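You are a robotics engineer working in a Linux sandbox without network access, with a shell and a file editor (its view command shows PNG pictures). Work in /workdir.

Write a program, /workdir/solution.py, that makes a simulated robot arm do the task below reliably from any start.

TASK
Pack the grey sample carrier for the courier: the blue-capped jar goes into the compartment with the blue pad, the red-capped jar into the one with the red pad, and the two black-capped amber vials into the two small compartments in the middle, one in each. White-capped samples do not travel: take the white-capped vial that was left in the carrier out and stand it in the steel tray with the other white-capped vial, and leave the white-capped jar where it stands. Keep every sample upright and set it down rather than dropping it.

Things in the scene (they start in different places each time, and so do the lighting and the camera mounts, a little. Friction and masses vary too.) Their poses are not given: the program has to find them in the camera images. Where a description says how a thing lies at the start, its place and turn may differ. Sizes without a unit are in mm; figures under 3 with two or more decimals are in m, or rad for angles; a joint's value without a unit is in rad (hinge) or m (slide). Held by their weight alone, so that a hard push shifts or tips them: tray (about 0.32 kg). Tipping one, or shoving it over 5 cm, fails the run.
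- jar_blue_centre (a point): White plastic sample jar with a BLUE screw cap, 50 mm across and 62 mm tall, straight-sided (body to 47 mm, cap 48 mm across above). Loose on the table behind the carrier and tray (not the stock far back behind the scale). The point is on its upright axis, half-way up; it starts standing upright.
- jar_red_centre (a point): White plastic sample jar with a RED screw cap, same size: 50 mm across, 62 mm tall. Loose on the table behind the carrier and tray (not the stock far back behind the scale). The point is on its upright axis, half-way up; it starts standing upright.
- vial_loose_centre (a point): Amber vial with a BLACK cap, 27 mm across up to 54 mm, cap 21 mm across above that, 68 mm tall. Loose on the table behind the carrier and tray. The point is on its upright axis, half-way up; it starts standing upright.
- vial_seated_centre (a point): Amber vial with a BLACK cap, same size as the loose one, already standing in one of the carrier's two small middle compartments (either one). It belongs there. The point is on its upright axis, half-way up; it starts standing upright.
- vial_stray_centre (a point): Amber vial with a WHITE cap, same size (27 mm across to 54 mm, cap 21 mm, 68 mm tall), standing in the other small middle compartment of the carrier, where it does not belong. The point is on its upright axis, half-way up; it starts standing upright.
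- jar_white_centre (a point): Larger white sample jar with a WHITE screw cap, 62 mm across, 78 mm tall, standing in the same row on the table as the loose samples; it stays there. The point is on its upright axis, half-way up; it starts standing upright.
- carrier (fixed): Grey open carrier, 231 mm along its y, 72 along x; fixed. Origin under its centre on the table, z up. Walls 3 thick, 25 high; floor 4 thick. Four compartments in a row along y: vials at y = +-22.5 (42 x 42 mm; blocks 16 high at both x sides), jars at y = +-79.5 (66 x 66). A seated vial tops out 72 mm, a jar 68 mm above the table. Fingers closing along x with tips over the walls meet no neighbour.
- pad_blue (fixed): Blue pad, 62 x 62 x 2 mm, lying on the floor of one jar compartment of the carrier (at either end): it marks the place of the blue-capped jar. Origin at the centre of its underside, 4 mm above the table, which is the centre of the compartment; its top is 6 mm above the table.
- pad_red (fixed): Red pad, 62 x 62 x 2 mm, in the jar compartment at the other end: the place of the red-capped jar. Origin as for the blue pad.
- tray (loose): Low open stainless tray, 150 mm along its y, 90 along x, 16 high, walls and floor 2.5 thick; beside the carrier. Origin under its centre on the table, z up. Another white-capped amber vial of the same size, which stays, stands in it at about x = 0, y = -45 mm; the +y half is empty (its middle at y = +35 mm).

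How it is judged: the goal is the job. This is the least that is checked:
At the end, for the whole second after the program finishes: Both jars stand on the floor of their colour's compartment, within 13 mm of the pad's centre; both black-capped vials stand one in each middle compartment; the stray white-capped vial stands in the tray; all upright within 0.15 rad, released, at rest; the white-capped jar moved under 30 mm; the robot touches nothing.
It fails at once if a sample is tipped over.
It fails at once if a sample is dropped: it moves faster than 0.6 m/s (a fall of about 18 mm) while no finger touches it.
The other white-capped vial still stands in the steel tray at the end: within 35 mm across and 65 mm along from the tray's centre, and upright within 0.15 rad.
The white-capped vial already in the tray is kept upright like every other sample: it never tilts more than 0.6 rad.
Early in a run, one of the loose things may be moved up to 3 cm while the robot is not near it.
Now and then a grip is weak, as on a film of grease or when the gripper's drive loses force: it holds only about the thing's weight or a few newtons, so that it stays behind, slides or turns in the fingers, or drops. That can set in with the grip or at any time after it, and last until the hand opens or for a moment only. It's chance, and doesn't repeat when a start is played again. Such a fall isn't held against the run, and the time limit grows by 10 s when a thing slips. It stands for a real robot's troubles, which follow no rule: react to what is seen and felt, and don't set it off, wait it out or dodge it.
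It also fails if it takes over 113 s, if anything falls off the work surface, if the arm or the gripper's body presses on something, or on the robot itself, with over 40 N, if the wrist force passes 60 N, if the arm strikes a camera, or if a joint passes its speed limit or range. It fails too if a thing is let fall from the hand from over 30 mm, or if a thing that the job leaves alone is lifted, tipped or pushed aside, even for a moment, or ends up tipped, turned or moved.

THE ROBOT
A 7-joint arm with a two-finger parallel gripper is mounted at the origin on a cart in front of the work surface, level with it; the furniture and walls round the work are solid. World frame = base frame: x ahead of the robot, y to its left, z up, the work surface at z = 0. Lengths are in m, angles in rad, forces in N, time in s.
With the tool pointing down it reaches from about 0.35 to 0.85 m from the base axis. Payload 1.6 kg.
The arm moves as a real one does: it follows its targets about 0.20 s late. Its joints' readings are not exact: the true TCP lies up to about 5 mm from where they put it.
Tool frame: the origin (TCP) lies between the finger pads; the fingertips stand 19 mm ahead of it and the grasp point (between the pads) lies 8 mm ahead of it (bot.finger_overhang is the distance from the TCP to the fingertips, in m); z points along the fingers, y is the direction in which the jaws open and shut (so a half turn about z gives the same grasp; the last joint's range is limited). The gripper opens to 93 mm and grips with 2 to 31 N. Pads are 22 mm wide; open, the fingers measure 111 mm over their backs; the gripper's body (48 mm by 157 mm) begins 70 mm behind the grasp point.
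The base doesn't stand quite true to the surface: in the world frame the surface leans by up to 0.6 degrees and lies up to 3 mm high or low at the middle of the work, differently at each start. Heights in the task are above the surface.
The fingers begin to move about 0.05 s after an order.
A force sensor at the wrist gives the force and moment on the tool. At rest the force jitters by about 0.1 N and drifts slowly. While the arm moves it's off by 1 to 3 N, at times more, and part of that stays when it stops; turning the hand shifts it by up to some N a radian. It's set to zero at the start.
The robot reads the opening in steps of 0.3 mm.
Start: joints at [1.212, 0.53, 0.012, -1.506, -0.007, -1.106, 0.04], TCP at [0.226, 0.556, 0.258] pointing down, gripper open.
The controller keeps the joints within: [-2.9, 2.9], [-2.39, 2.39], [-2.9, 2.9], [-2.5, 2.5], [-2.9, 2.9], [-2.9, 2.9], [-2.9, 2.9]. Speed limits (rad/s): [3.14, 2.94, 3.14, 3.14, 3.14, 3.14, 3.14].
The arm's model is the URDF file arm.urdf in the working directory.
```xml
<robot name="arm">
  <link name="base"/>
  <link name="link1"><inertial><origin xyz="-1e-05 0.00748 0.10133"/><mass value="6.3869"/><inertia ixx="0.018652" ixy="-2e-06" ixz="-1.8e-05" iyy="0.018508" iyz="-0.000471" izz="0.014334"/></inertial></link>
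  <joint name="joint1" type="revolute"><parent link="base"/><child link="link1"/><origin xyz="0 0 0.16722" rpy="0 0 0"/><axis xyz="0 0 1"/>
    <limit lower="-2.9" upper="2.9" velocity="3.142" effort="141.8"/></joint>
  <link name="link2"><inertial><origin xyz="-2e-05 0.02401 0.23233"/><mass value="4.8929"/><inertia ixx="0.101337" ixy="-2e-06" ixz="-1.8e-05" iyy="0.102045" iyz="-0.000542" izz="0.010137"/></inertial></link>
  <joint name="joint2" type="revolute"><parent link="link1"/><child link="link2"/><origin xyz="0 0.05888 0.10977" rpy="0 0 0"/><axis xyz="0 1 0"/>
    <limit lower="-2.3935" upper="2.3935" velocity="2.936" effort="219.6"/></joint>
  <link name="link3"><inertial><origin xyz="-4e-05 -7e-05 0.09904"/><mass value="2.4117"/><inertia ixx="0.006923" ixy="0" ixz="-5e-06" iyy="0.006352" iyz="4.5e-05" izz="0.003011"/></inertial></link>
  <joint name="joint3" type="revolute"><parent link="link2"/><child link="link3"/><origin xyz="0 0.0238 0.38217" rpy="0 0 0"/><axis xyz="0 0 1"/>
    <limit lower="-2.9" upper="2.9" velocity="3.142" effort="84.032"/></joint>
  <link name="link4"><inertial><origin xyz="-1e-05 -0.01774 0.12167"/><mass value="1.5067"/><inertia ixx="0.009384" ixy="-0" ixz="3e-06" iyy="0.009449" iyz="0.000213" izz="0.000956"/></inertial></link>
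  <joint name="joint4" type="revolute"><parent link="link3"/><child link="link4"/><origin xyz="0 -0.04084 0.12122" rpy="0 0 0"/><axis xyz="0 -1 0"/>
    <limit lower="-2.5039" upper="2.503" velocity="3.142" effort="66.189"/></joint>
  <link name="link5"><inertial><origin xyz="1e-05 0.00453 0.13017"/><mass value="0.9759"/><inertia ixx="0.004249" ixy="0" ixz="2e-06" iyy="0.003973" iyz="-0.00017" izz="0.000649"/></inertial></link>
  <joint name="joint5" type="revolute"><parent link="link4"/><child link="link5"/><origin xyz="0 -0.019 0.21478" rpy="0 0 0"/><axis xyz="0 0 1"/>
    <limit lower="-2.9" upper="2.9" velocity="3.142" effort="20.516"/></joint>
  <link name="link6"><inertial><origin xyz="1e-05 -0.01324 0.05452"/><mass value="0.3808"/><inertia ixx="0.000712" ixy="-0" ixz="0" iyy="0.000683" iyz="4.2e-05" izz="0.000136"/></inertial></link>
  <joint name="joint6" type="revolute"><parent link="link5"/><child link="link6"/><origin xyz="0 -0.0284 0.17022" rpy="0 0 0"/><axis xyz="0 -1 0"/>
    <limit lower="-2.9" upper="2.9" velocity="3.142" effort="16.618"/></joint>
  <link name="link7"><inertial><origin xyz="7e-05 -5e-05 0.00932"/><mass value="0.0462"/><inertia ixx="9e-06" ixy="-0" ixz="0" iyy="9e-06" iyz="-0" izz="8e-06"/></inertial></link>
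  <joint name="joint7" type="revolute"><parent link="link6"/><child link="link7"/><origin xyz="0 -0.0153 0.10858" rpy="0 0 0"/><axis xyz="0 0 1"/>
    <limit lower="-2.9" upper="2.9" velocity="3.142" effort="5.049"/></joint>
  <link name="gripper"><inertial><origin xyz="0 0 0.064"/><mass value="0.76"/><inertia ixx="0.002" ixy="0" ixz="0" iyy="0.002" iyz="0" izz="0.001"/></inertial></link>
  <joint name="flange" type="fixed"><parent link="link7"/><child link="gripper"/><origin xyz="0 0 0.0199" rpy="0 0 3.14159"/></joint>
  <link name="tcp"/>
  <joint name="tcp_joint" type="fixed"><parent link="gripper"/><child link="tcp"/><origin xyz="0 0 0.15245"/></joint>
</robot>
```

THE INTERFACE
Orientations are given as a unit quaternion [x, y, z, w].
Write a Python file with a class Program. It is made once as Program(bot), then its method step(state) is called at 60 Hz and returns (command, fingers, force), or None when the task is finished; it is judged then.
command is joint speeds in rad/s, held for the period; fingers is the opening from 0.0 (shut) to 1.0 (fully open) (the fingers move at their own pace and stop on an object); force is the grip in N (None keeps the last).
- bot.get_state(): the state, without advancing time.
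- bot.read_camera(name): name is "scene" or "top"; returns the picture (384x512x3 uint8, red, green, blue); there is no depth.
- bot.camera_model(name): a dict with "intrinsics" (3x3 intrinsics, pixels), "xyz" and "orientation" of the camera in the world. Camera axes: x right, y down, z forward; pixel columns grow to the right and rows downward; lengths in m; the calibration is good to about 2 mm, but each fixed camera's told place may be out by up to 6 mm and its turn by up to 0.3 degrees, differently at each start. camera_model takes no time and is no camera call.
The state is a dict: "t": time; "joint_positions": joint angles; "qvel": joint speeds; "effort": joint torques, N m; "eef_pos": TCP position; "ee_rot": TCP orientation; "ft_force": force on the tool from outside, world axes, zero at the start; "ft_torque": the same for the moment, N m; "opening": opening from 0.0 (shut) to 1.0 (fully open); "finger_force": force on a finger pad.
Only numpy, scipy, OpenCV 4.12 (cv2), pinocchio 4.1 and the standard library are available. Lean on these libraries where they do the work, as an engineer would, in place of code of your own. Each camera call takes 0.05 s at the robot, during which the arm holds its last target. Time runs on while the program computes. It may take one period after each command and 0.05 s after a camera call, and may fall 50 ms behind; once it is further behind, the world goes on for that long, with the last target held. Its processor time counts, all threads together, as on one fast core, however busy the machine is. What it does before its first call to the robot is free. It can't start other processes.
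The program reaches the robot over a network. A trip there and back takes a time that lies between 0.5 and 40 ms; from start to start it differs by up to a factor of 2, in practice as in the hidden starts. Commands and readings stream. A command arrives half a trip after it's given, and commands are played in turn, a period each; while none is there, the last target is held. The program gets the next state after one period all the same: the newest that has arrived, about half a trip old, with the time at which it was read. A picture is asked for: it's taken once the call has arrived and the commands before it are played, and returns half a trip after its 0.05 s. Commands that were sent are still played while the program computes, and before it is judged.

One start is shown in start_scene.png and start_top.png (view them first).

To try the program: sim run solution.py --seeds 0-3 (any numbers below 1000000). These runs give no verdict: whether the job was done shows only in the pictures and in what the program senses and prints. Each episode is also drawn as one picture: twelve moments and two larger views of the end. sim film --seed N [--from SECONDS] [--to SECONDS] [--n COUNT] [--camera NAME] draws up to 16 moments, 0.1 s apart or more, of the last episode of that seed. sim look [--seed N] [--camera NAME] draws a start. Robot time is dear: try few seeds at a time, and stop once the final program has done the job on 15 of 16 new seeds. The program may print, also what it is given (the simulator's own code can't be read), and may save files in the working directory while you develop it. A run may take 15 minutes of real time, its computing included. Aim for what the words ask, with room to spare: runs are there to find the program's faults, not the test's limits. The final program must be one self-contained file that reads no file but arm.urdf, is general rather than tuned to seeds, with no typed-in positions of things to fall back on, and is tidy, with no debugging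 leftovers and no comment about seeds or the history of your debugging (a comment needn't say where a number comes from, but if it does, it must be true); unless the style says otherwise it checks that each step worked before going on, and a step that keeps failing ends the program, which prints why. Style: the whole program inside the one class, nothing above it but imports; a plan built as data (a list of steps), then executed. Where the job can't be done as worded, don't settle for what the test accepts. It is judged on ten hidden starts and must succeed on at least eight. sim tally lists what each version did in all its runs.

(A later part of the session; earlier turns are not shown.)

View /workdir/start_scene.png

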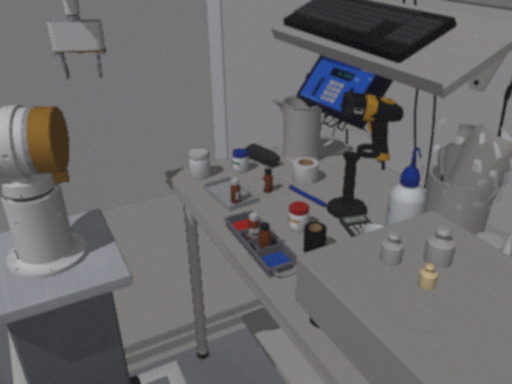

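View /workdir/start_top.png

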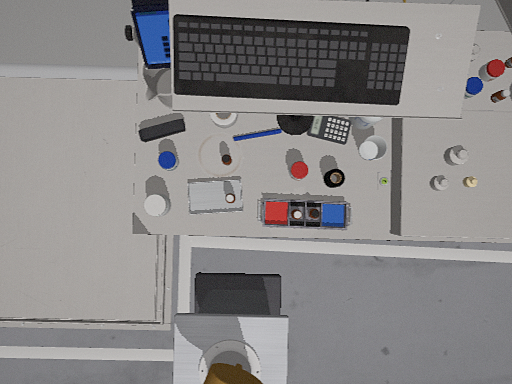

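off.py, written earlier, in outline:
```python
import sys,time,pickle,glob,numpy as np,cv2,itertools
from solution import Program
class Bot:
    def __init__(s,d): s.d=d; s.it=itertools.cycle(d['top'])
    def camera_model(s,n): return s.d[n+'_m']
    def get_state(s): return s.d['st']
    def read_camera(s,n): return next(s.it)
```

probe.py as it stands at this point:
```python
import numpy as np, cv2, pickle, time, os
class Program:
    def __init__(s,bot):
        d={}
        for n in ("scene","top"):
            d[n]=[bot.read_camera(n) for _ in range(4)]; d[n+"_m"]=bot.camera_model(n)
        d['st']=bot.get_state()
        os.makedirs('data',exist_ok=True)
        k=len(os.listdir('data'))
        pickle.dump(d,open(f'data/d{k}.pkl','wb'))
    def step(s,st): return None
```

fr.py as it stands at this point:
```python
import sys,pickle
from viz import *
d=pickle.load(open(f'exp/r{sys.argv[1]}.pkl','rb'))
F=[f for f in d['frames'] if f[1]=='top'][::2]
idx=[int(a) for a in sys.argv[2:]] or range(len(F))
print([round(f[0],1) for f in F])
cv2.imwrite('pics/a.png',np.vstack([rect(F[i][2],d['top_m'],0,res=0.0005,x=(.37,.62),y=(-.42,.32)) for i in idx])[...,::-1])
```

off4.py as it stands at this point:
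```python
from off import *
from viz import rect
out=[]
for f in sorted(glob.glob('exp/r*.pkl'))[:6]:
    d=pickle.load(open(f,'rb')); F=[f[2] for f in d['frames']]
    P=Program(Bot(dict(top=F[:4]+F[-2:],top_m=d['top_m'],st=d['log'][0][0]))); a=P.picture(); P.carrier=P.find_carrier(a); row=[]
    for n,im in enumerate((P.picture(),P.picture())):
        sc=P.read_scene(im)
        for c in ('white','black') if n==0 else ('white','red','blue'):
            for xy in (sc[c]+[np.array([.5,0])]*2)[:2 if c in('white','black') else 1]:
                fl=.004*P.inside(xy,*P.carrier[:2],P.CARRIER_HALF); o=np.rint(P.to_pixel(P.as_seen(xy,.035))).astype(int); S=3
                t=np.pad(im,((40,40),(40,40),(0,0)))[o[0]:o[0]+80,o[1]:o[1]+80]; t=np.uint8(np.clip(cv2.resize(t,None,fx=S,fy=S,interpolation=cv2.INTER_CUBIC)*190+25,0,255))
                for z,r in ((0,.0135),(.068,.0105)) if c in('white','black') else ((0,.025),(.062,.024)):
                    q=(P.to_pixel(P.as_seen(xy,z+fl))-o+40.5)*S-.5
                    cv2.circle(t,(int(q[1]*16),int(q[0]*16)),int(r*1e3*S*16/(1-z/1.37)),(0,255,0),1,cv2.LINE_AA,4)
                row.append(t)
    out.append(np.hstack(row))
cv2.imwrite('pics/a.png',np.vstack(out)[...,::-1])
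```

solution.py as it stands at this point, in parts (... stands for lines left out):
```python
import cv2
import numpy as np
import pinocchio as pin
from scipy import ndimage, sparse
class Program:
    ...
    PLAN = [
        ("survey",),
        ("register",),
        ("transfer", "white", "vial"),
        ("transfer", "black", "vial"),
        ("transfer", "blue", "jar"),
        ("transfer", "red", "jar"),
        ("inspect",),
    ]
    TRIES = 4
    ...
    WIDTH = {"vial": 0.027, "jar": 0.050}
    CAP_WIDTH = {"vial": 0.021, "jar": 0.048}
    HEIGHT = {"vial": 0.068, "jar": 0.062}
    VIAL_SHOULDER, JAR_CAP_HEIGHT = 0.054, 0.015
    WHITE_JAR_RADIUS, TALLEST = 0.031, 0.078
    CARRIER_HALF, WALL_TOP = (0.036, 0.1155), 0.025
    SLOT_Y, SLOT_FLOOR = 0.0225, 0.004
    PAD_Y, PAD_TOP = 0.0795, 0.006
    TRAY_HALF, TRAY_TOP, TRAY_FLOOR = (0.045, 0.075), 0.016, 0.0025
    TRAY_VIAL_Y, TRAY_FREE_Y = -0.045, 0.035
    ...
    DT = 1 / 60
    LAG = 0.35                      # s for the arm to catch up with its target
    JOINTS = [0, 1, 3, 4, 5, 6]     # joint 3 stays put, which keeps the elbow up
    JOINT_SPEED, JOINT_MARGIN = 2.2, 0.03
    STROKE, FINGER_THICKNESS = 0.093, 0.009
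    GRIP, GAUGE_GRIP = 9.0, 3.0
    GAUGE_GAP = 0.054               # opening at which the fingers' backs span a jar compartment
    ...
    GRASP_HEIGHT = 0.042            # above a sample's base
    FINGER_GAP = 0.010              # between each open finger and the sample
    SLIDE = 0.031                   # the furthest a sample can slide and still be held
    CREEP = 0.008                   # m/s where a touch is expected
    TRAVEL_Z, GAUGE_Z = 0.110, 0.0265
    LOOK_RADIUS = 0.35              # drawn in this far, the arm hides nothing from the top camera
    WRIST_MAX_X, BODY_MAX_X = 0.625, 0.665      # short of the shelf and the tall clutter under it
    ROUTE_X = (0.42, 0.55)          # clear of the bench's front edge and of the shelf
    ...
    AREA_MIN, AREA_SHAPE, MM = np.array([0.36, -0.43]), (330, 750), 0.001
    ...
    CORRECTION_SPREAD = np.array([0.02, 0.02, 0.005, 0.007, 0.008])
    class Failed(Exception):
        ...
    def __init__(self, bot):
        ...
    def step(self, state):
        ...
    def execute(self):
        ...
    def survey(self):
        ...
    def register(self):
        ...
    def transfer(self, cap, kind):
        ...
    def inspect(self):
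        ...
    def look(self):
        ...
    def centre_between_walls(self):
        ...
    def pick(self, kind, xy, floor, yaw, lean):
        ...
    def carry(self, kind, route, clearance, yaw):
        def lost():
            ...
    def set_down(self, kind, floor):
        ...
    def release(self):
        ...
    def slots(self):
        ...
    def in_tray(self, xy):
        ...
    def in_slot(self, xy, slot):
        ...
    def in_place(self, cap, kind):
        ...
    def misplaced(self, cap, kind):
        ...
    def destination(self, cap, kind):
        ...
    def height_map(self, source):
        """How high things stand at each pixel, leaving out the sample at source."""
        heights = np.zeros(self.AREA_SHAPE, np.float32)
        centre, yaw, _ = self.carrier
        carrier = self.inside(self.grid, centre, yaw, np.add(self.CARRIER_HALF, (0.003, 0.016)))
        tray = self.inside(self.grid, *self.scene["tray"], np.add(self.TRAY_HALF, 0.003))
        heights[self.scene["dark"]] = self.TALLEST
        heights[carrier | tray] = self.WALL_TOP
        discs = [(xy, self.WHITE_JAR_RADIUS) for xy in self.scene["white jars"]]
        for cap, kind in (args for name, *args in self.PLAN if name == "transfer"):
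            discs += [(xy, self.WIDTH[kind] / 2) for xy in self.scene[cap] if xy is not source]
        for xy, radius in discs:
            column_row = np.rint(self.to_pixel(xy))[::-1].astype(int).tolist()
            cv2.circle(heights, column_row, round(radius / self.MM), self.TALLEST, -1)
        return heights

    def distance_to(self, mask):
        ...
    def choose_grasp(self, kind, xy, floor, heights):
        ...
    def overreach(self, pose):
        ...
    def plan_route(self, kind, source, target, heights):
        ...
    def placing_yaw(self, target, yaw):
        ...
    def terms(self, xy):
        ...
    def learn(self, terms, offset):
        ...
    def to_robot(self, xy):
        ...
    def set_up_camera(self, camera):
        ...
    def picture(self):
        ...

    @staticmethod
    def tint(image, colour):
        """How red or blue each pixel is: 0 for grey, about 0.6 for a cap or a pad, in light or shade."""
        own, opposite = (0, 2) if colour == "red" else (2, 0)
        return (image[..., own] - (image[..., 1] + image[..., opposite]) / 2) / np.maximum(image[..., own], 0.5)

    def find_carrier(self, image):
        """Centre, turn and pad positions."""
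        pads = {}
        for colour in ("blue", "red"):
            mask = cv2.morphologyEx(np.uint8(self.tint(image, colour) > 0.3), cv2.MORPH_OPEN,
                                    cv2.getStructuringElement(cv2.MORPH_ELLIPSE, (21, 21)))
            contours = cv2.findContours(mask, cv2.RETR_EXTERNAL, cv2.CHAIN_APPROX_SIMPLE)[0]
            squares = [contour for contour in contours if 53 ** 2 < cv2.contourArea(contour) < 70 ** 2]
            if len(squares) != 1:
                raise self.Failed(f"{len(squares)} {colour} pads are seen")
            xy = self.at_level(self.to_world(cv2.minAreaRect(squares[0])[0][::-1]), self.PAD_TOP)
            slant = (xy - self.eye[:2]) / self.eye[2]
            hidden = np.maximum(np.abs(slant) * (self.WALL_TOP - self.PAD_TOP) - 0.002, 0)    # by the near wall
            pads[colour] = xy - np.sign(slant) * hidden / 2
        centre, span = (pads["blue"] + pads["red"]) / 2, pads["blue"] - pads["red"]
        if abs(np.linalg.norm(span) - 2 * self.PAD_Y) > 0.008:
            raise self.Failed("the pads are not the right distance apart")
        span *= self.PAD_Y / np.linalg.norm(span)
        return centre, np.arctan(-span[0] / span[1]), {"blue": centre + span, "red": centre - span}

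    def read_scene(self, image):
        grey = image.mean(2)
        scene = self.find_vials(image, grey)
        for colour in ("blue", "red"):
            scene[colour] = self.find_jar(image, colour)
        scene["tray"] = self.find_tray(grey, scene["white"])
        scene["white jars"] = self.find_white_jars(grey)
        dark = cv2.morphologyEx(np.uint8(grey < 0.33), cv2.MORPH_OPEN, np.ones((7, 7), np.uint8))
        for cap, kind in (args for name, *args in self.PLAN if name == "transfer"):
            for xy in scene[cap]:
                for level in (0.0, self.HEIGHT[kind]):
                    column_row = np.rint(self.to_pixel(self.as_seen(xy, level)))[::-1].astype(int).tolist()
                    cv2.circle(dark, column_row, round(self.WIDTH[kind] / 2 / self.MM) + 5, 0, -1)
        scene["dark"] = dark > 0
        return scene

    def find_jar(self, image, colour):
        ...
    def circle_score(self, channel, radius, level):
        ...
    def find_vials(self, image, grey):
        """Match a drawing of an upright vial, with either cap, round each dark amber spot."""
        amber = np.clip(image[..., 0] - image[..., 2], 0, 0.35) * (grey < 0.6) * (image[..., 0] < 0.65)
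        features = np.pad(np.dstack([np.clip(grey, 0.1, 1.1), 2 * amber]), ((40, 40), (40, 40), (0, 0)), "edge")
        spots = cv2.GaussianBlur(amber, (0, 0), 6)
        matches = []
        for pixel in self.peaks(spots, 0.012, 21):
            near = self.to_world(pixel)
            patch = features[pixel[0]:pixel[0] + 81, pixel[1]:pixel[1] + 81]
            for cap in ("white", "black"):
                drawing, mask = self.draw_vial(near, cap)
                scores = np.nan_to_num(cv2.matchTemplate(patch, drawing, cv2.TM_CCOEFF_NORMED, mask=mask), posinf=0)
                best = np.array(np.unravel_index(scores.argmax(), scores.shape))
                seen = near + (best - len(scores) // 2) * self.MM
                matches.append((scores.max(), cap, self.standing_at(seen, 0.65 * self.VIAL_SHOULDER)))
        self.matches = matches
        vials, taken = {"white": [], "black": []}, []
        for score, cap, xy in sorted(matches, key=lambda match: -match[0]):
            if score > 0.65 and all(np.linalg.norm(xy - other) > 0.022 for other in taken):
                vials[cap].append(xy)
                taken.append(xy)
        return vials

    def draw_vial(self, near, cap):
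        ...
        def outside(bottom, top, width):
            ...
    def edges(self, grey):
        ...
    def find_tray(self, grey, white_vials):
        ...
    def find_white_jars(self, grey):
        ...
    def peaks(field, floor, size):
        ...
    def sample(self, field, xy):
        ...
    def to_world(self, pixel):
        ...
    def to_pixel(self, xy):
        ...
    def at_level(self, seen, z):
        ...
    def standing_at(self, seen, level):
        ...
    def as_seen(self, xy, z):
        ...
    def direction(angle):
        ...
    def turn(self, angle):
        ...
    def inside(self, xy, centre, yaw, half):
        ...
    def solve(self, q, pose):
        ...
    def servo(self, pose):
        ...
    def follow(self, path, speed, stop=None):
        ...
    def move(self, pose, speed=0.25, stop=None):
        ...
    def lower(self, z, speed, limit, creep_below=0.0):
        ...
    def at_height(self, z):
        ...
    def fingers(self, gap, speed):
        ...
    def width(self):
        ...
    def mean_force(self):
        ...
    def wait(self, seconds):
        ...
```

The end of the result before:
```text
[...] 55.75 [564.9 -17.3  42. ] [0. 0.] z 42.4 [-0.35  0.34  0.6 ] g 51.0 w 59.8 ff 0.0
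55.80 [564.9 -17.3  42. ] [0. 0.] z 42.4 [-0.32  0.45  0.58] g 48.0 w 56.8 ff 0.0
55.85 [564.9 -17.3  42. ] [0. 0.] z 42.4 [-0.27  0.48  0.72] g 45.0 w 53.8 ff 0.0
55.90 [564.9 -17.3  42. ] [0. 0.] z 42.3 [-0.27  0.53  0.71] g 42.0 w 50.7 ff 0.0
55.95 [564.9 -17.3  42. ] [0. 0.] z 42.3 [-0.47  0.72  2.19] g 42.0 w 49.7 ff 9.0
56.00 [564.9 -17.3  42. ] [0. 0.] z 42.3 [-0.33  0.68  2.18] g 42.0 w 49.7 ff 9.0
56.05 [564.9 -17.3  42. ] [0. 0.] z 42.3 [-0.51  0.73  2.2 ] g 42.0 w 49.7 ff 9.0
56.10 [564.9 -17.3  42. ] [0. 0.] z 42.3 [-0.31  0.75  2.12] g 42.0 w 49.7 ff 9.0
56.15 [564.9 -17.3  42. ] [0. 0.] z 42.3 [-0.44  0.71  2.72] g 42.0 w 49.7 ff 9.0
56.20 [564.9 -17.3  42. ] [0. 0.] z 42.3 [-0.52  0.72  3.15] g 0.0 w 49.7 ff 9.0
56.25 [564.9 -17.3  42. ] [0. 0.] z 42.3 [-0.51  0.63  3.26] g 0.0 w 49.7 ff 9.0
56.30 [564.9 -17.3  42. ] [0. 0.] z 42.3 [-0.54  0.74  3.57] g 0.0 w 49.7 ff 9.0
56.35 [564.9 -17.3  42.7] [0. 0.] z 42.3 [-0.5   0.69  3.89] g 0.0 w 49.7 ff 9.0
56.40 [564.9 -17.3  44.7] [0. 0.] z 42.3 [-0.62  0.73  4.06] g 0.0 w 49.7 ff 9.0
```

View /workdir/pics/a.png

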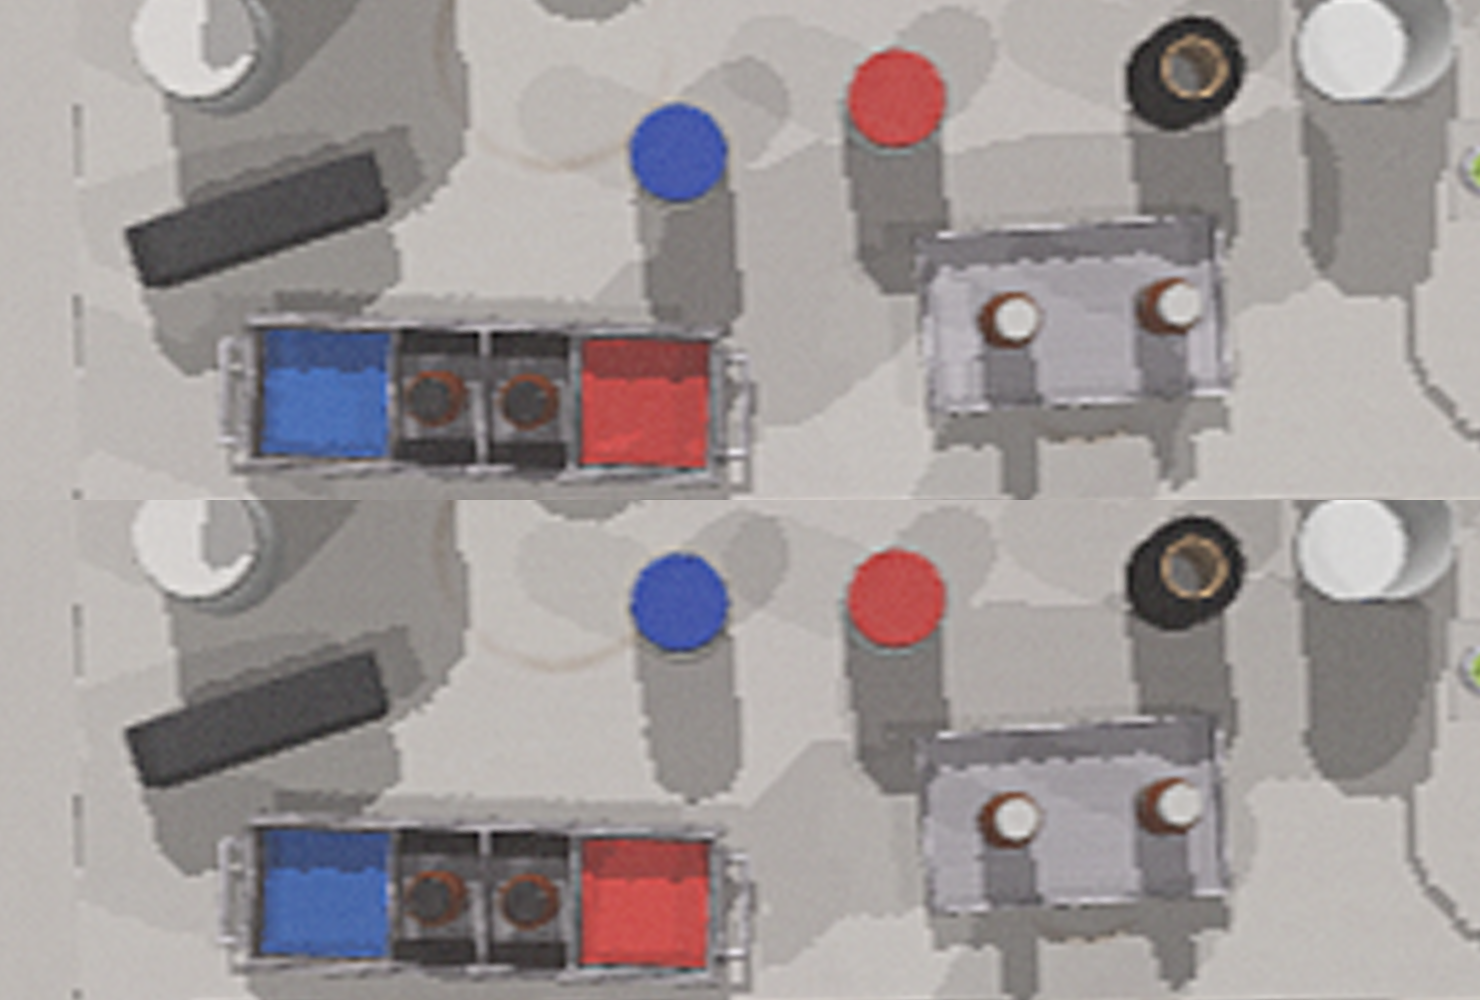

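```bash
cd /workdir; mkdir -p looks; time (for s in $(seq 100 219); do p=$(sim look --seed $s --camera top | awk '{print $2}'); mv $p looks/$s.png; done); python3 -c "
import cv2;print(cv2.imread('looks/100.png').shape)"
```

```text
(384, 512, 3)

real	7m47.752s
user	0m6.036s
sys	0m2.483s
```

```bash
cd /workdir; cat > big.py <<'E'
from off import *
from scipy.spatial.transform import Rotation as R
D=[pickle.load(open(f'data/d{k}.pkl','rb')) for k in range(12)]
def nominal(img):
    # rough camera for a picture without one: align it to a reference start by the fixed furniture
    ref=D[0]; o=cv2.SIFT_create(); g=lambda a:cv2.cvtColor(a,cv2.COLOR_RGB2GRAY)
    m=np.zeros((384,512),np.uint8); m[115:384]=255
    (k1,d1),(k2,d2)=o.detectAndCompute(g(img),m),o.detectAndCompute(g(ref['top'][0]),m)
    mt=[a for a,b in cv2.BFMatcher().knnMatch(d1,d2,2) if a.distance<.8*b.distance]
    try:
        A,inl=cv2.estimateAffinePartial2D(np.float32([k2[a.trainIdx].pt for a in mt]),np.float32([k1[a.queryIdx].pt for a in mt]),ransacReprojThreshold=3)
        assert inl.sum()>=5 and abs(np.hypot(*A[0,:2])-1)<.03 and abs(A[0,1])<.06
    except Exception: A=np.eye(3)[:2]
    A[:,2]+= (A[:,:2]-A[:,:2]/np.hypot(*A[0,:2]))@[256,190]; A[:,:2]/=np.hypot(*A[0,:2])
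    mm=dict(ref['top_m']); mm['intrinsics']=np.vstack([A,[0,0,1]])@mm['intrinsics']; return mm
def cases():
    for f in sorted(glob.glob('looks/*.png')):
        im=cv2.imread(f)[...,::-1].copy(); yield f[6:9],dict(top=[im],top_m=nominal(im),st=D[0]['st'])
def one(c):
    k,d=c; P=Program(Bot(d)); im=P.picture(); msg=''; ex=[]
    try:
        P.carrier=P.find_carrier(im); sc=P.scene=P.read_scene(im)
    except P.Failed as e: return k,'FAIL '+str(e),np.uint8(np.clip(im*170+20,0,255))[::-1,::-1]
    n=[len(sc[c]) for c in('white','black','red','blue')]
    if n!=[2,2,1,1]: msg+=f'COUNT {n} '
    row=[x for x in sc['white jars'] if x[1]>-.28]
    if len(row)!=1: msg+=f'WJ {len(row)} '
    keep=[x for c in('white','black') for x in sc[c]]
    good=[max(s for s,c,x in P.matches if np.linalg.norm(x-y)<.003) for y in keep]
    bad=max([s for s,c,x in P.matches if all(np.linalg.norm(x-y)>.022 for y in keep)],default=0)
    ws=sorted([P.wscore[tuple(p)] for p in P.peaks(P.wscore,.2,41) if P.to_world(p)[1]>-.29])[::-1]
    info='vial %.2f/%.2f tray %.2f wj %.2f/%.2f '%(min(good),bad,P.tray_score,ws[0],ws[1])
    sc0={a:(list(b) if isinstance(b,list) else b) for a,b in sc.items()}
    P.pose=np.array([.345,0,.11,-np.pi/2,0]); P.q=np.array([0,.3,0,-2.2,0,-.5,0.])
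    for i in range(5): P.q=P.solve(P.q,P.pose)
    for cap,kind in(('white','vial'),('black','vial'),('blue','jar'),('red','jar')):
        try:
            s,f=P.misplaced(cap,kind); tg,tf,ty=P.destination(cap,kind); h=P.height_map(s)
            g=P.choose_grasp(kind,s,f,h); r,cl=P.plan_route(kind,s,tg,h)
        except P.Failed as e: msg+=f'PLAN {cap} {e} '; break
        ex+=[(r,(255,0,0) if cl>.08 else (0,0,255)),(s+np.outer([-.04,.04],P.direction(g[0])),(255,255,255))]
        sc[cap]=[tg if x is s else x for x in sc[cap]]
    return k,info+msg,draw(P,im,sc0,ex)
def sheet(res,keys,name):
    o=[cv2.putText(r[2].copy(),r[0],(5,20),0,.7,(255,0,0),2) for r in res if r[0] in keys]; o+=[o[0]*0]*(len(o)%2)
    cv2.imwrite(name,np.vstack([np.hstack(o[i:i+2]) for i in range(0,len(o),2)])[...,::-1])
if __name__=='__main__':
    from multiprocessing import Pool
    res=Pool(4).map(one,list(cases())); pickle.dump(res,open('exp/big.pk','wb'))
    import re
    bad=[]
    for k,m,_ in res:
        v=[float(x) for x in re.findall(r'\d\.\d\d',m)]
        if re.search('[A-Z]',m) or v[0]<.72 or v[1]>.6 or v[2]<.55 or v[3]<.6: print(k,m); bad.append(k)
    if bad: sheet(res,bad[:12],'pics/a.png')
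E
python3 big.py
```

View /workdir/pics/a.png

```text
123 vial 0.68/0.48 tray 0.67 wj 0.76/0.43 
134 vial 0.84/0.47 tray 0.78 wj 0.86/0.56 WJ 2 PLAN blue there is no room to grip it 
151 vial 0.69/0.48 tray 0.63 wj 0.83/0.44 
163 vial 0.84/0.46 tray 0.77 wj 0.77/0.59 WJ 2 
172 vial 0.80/0.50 tray 0.81 wj 0.87/0.87 WJ 3 
184 vial 0.80/0.45 tray 0.79 wj 0.83/0.60 WJ 2 
186 vial 0.70/0.49 tray 0.77 wj 0.89/0.50 
188 vial 0.81/0.50 tray 0.74 wj 0.83/0.56 WJ 2 
190 vial 0.85/0.49 tray 0.77 wj 0.79/0.64 WJ 2 
202 vial 0.84/0.48 tray 0.82 wj 0.85/0.55 WJ 2 
203 vial 0.67/0.42 tray 0.85 wj 0.87/0.43 
212 vial 0.66/0.59 tray 0.80 wj 0.81/0.51 
213 vial 0.77/0.50 tray 0.69 wj 0.86/0.59 WJ 2 
217 vial 0.85/0.48 tray 0.75 wj 0.82/0.66 WJ 2
```

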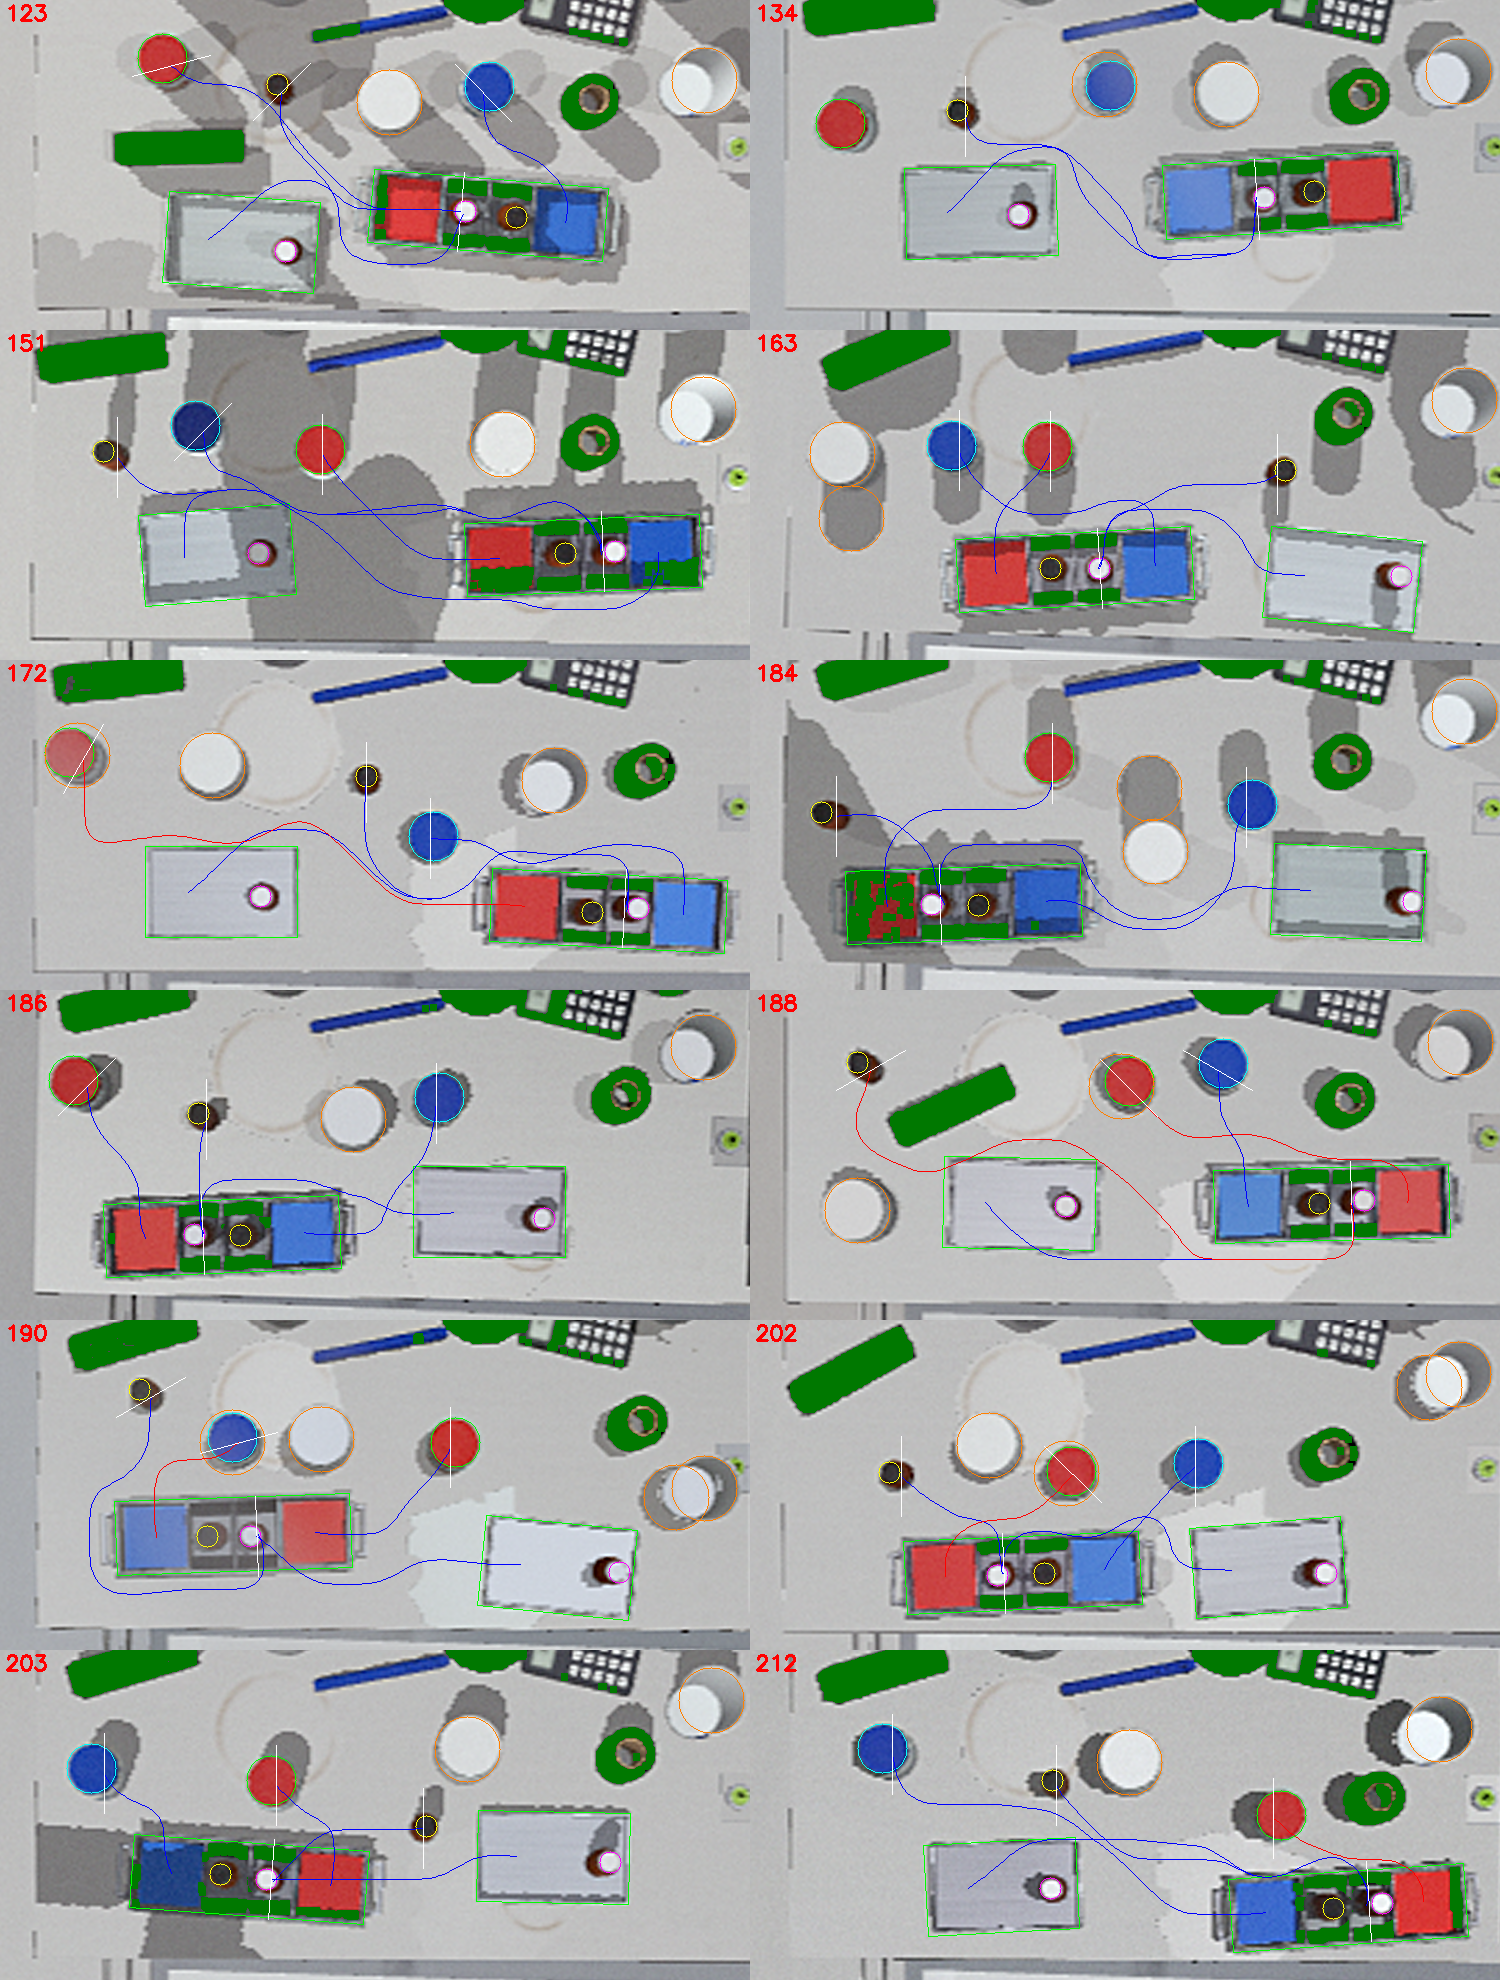

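```bash
cd /workdir; python3 - <<'E'
exec(open('ed.py').read())
between("    def find_carrier",'            contours = cv2','''    def patches(self, image, colour):
        """A mask of the broad red or blue areas: pads and jar caps."""
        return cv2.morphologyEx(np.uint8(self.tint(image, colour) > 0.3), cv2.MORPH_OPEN,
                                cv2.getStructuringElement(cv2.MORPH_ELLIPSE, (27, 27)))

    def find_carrier(self, image):
        """Centre, turn and pad positions."""
        pads = {}
        for colour in ("blue", "red"):
''')
rep("cv2.findContours(mask,","cv2.findContours(self.patches(image, colour),")
between("        amber = np.clip","        self.matches","""        amber = np.clip(image[..., 0] - image[..., 2], 0, 0.35) * (grey < 0.6) * (image[..., 0] < 0.65)
        amber *= cv2.dilate(self.patches(image, "red"), np.ones((7, 7), np.uint8)) == 0
        features = np.pad(np.dstack([np.clip(grey, 0.1, 1.1), 2 * amber]), ((40, 40), (40, 40), (0, 0)), "edge")
        matches = []
        self.raw = []
        for pixel in self.peaks(cv2.GaussianBlur(amber, (0, 0), 6), 0.012, 21):
            near = self.to_world(pixel)
            patch = features[pixel[0]:pixel[0] + 81, pixel[1]:pixel[1] + 81]
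            for cap in ("white", "black"):
                drawing, mask = self.draw_vial(near, cap)
                scores = np.nan_to_num(cv2.matchTemplate(patch, drawing, cv2.TM_CCOEFF_NORMED, mask=mask), posinf=0)
                best = np.array(np.unravel_index(scores.argmax(), scores.shape))
                seen = near + (best - len(scores) // 2) * self.MM
                matches.append((scores.max(), cap, self.standing_at(seen, 0.65 * self.VIAL_SHOULDER)))
                w = patch[best[0]:best[0] + 51, best[1]:best[1] + 51][mask > 0]
                self.raw.append((*matches[-1], *[np.corrcoef(w[:, i], drawing[mask > 0][:, i])[0, 1] for i in (0, 1)], w[:, 1].mean()))
""")
save()
E
cat > vs.py <<'E'
from big import *
def runs():
    for f in sorted(glob.glob('exp/r*.pkl')+glob.glob('old/r*.pkl')):
        d=pickle.load(open(f,'rb')); F=[x[2] for x in d['frames']]
        for i in range(2,len(F),2): yield f[-10:-4]+'_%d'%(i//2),dict(top=F[:2]+F[i:i+2],top_m=d['top_m'],st=d['log'][0][0])
def f(c):
    k,d=c; P=Program(Bot(d)); P.carrier=P.find_carrier(P.picture()); im=P.picture(); P.find_vials(im,im.mean(2))
    out=[]
    for m in sorted(P.raw,key=lambda m:-m[0]):
        if all(np.linalg.norm(m[2]-o[2])>.022 for o in out): out.append(m)
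    return [(k,i,m[0],m[1],m[3],m[4],m[5],bool(P.inside(m[2],*P.carrier[:2],P.CARRIER_HALF)),m[2]) for i,m in enumerate(out)]
if __name__=='__main__':
    from multiprocessing import Pool
    A=sum(Pool(4).map(f,list(cases())+list(runs())),[])
    p=lambda L:[print('  ',a[0],'%.2f %s g%.2f a%.2f m%.3f'%a[2:7],a[7],a[8]) for a in L[:7]]
    T=[a for a in A if a[1]<4]; Fa=[a for a in A if a[1]>=4 and np.isfinite(a[5])]
    for n,key in(('joint',lambda a:a[2]),('amber',lambda a:a[5]),('mean',lambda a:(a[4]+a[5])/2),('j+a',lambda a:(a[2]+a[5])/2)):
        print(n,'true');p(sorted(T,key=key));print('  false');p(sorted(Fa,key=lambda a:-key(a)))
E
python3 vs.py 2>/dev/null
```

```text
joint true
   458587_8 0.59 black g0.61 a0.67 m0.148 True [ 0.468 -0.286]
   458587_5 0.59 black g0.61 a0.67 m0.151 True [ 0.468 -0.286]
   458587_7 0.62 white g0.68 a0.52 m0.037 False [ 0.684 -0.414]
   458587_6 0.62 white g0.69 a0.48 m0.038 False [ 0.685 -0.413]
   212 0.66 black g0.65 a0.73 m0.080 True [ 0.433 -0.253]
   447957_6 0.67 black g0.88 a0.81 m0.212 True [ 0.43  -0.304]
   458587_3 0.67 black g0.63 a0.82 m0.176 True [ 0.468 -0.239]
  false
   458587_2 0.63 white g0.70 a0.50 m0.041 False [ 0.685 -0.414]
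   458587_1 0.63 white g0.70 a0.49 m0.037 False [ 0.685 -0.414]
   458587_4 0.62 white g0.70 a0.48 m0.031 False [ 0.685 -0.414]
   458587_7 0.60 black g0.62 a0.68 m0.146 True [ 0.468 -0.286]
   458587_6 0.59 black g0.61 a0.66 m0.147 True [ 0.468 -0.285]
   458587_6 0.59 white g0.67 a0.30 m0.007 False [ 0.441 -0.38 ]
   458587_5 0.58 white g0.67 a0.35 m0.006 False [ 0.44 -0.38]
amber true
   458587_6 0.62 white g0.69 a0.48 m0.038 False [ 0.685 -0.413]
   458587_7 0.62 white g0.68 a0.52 m0.037 False [ 0.684 -0.414]
   159 0.83 black g0.94 a0.55 m0.121 False [ 0.593 -0.203]
   125 0.78 black g0.84 a0.61 m0.097 True [0.435 0.082]
   131 0.83 black g0.90 a0.62 m0.109 False [0.556 0.102]
   208 0.87 black g0.94 a0.63 m0.129 False [0.589 0.014]
   168 0.87 black g0.95 a0.64 m0.117 False [ 0.55  -0.134]
  false
   458587_7 0.60 black g0.62 a0.68 m0.146 True [ 0.468 -0.286]
   458587_6 0.59 black g0.61 a0.66 m0.147 True [ 0.468 -0.285]
   444026_5 0.41 black g0.30 a0.61 m0.146 True [0.461 0.163]
   458587_8 0.38 white g0.30 a0.61 m0.195 True [ 0.483 -0.325]
   458587_6 0.38 white g0.31 a0.61 m0.195 True [ 0.483 -0.325]
   458587_7 0.38 white g0.31 a0.61 m0.195 True [ 0.483 -0.325]
   444026_5 0.43 white g0.42 a0.60 m0.138 True [0.439 0.164]
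mean true
   458587_6 0.62 white g0.69 a0.48 m0.038 False [ 0.685 -0.413]
   458587_7 0.62 white g0.68 a0.52 m0.037 False [ 0.684 -0.414]
   458587_8 0.59 black g0.61 a0.67 m0.148 True [ 0.468 -0.286]
   458587_5 0.59 black g0.61 a0.67 m0.151 True [ 0.468 -0.286]
   212 0.66 black g0.65 a0.73 m0.080 True [ 0.433 -0.253]
   125 0.78 black g0.84 a0.61 m0.097 True [0.435 0.082]
   458587_3 0.68 black g0.69 a0.76 m0.161 True [ 0.468 -0.288]
  false
   144 0.49 white g0.58 a0.52 m0.069 False [ 0.539 -0.42 ]
   165 0.53 black g0.57 a0.52 m0.014 False [0.56  0.033]
   219 0.48 white g0.54 a0.51 m0.064 False [ 0.54 -0.42]
   169 0.50 white g0.52 a0.53 m0.047 False [ 0.698 -0.374]
   160 0.47 white g0.55 a0.50 m0.065 False [ 0.539 -0.421]
   125 0.45 white g0.50 a0.53 m0.024 False [ 0.698 -0.379]
   193 0.49 white g0.57 a0.44 m0.049 False [ 0.537 -0.421]
j+a true
   458587_6 0.62 white g0.69 a0.48 m0.038 False [ 0.685 -0.413]
   458587_7 0.62 white g0.68 a0.52 m0.037 False [ 0.684 -0.414]
   458587_8 0.59 black g0.61 a0.67 m0.148 True [ 0.468 -0.286]
   458587_5 0.59 black g0.61 a0.67 m0.151 True [ 0.468 -0.286]
   159 0.83 black g0.94 a0.55 m0.121 False [ 0.593 -0.203]
   125 0.78 black g0.84 a0.61 m0.097 True [0.435 0.082]
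   212 0.66 black g0.65 a0.73 m0.080 True [ 0.433 -0.253]
  false
   458587_7 0.60 black g0.62 a0.68 m0.146 True [ 0.468 -0.286]
   458587_6 0.59 black g0.61 a0.66 m0.147 True [ 0.468 -0.285]
   458587_2 0.63 white g0.70 a0.50 m0.041 False [ 0.685 -0.414]
   458587_2 0.57 white g0.61 a0.56 m0.035 False [ 0.583 -0.407]
   458587_1 0.63 white g0.70 a0.49 m0.037 False [ 0.685 -0.414]
   458587_3 0.54 white g0.58 a0.57 m0.040 False [0.477 0.271]
   458587_4 0.62 white g0.70 a0.48 m0.031 False [ 0.685 -0.414]
```

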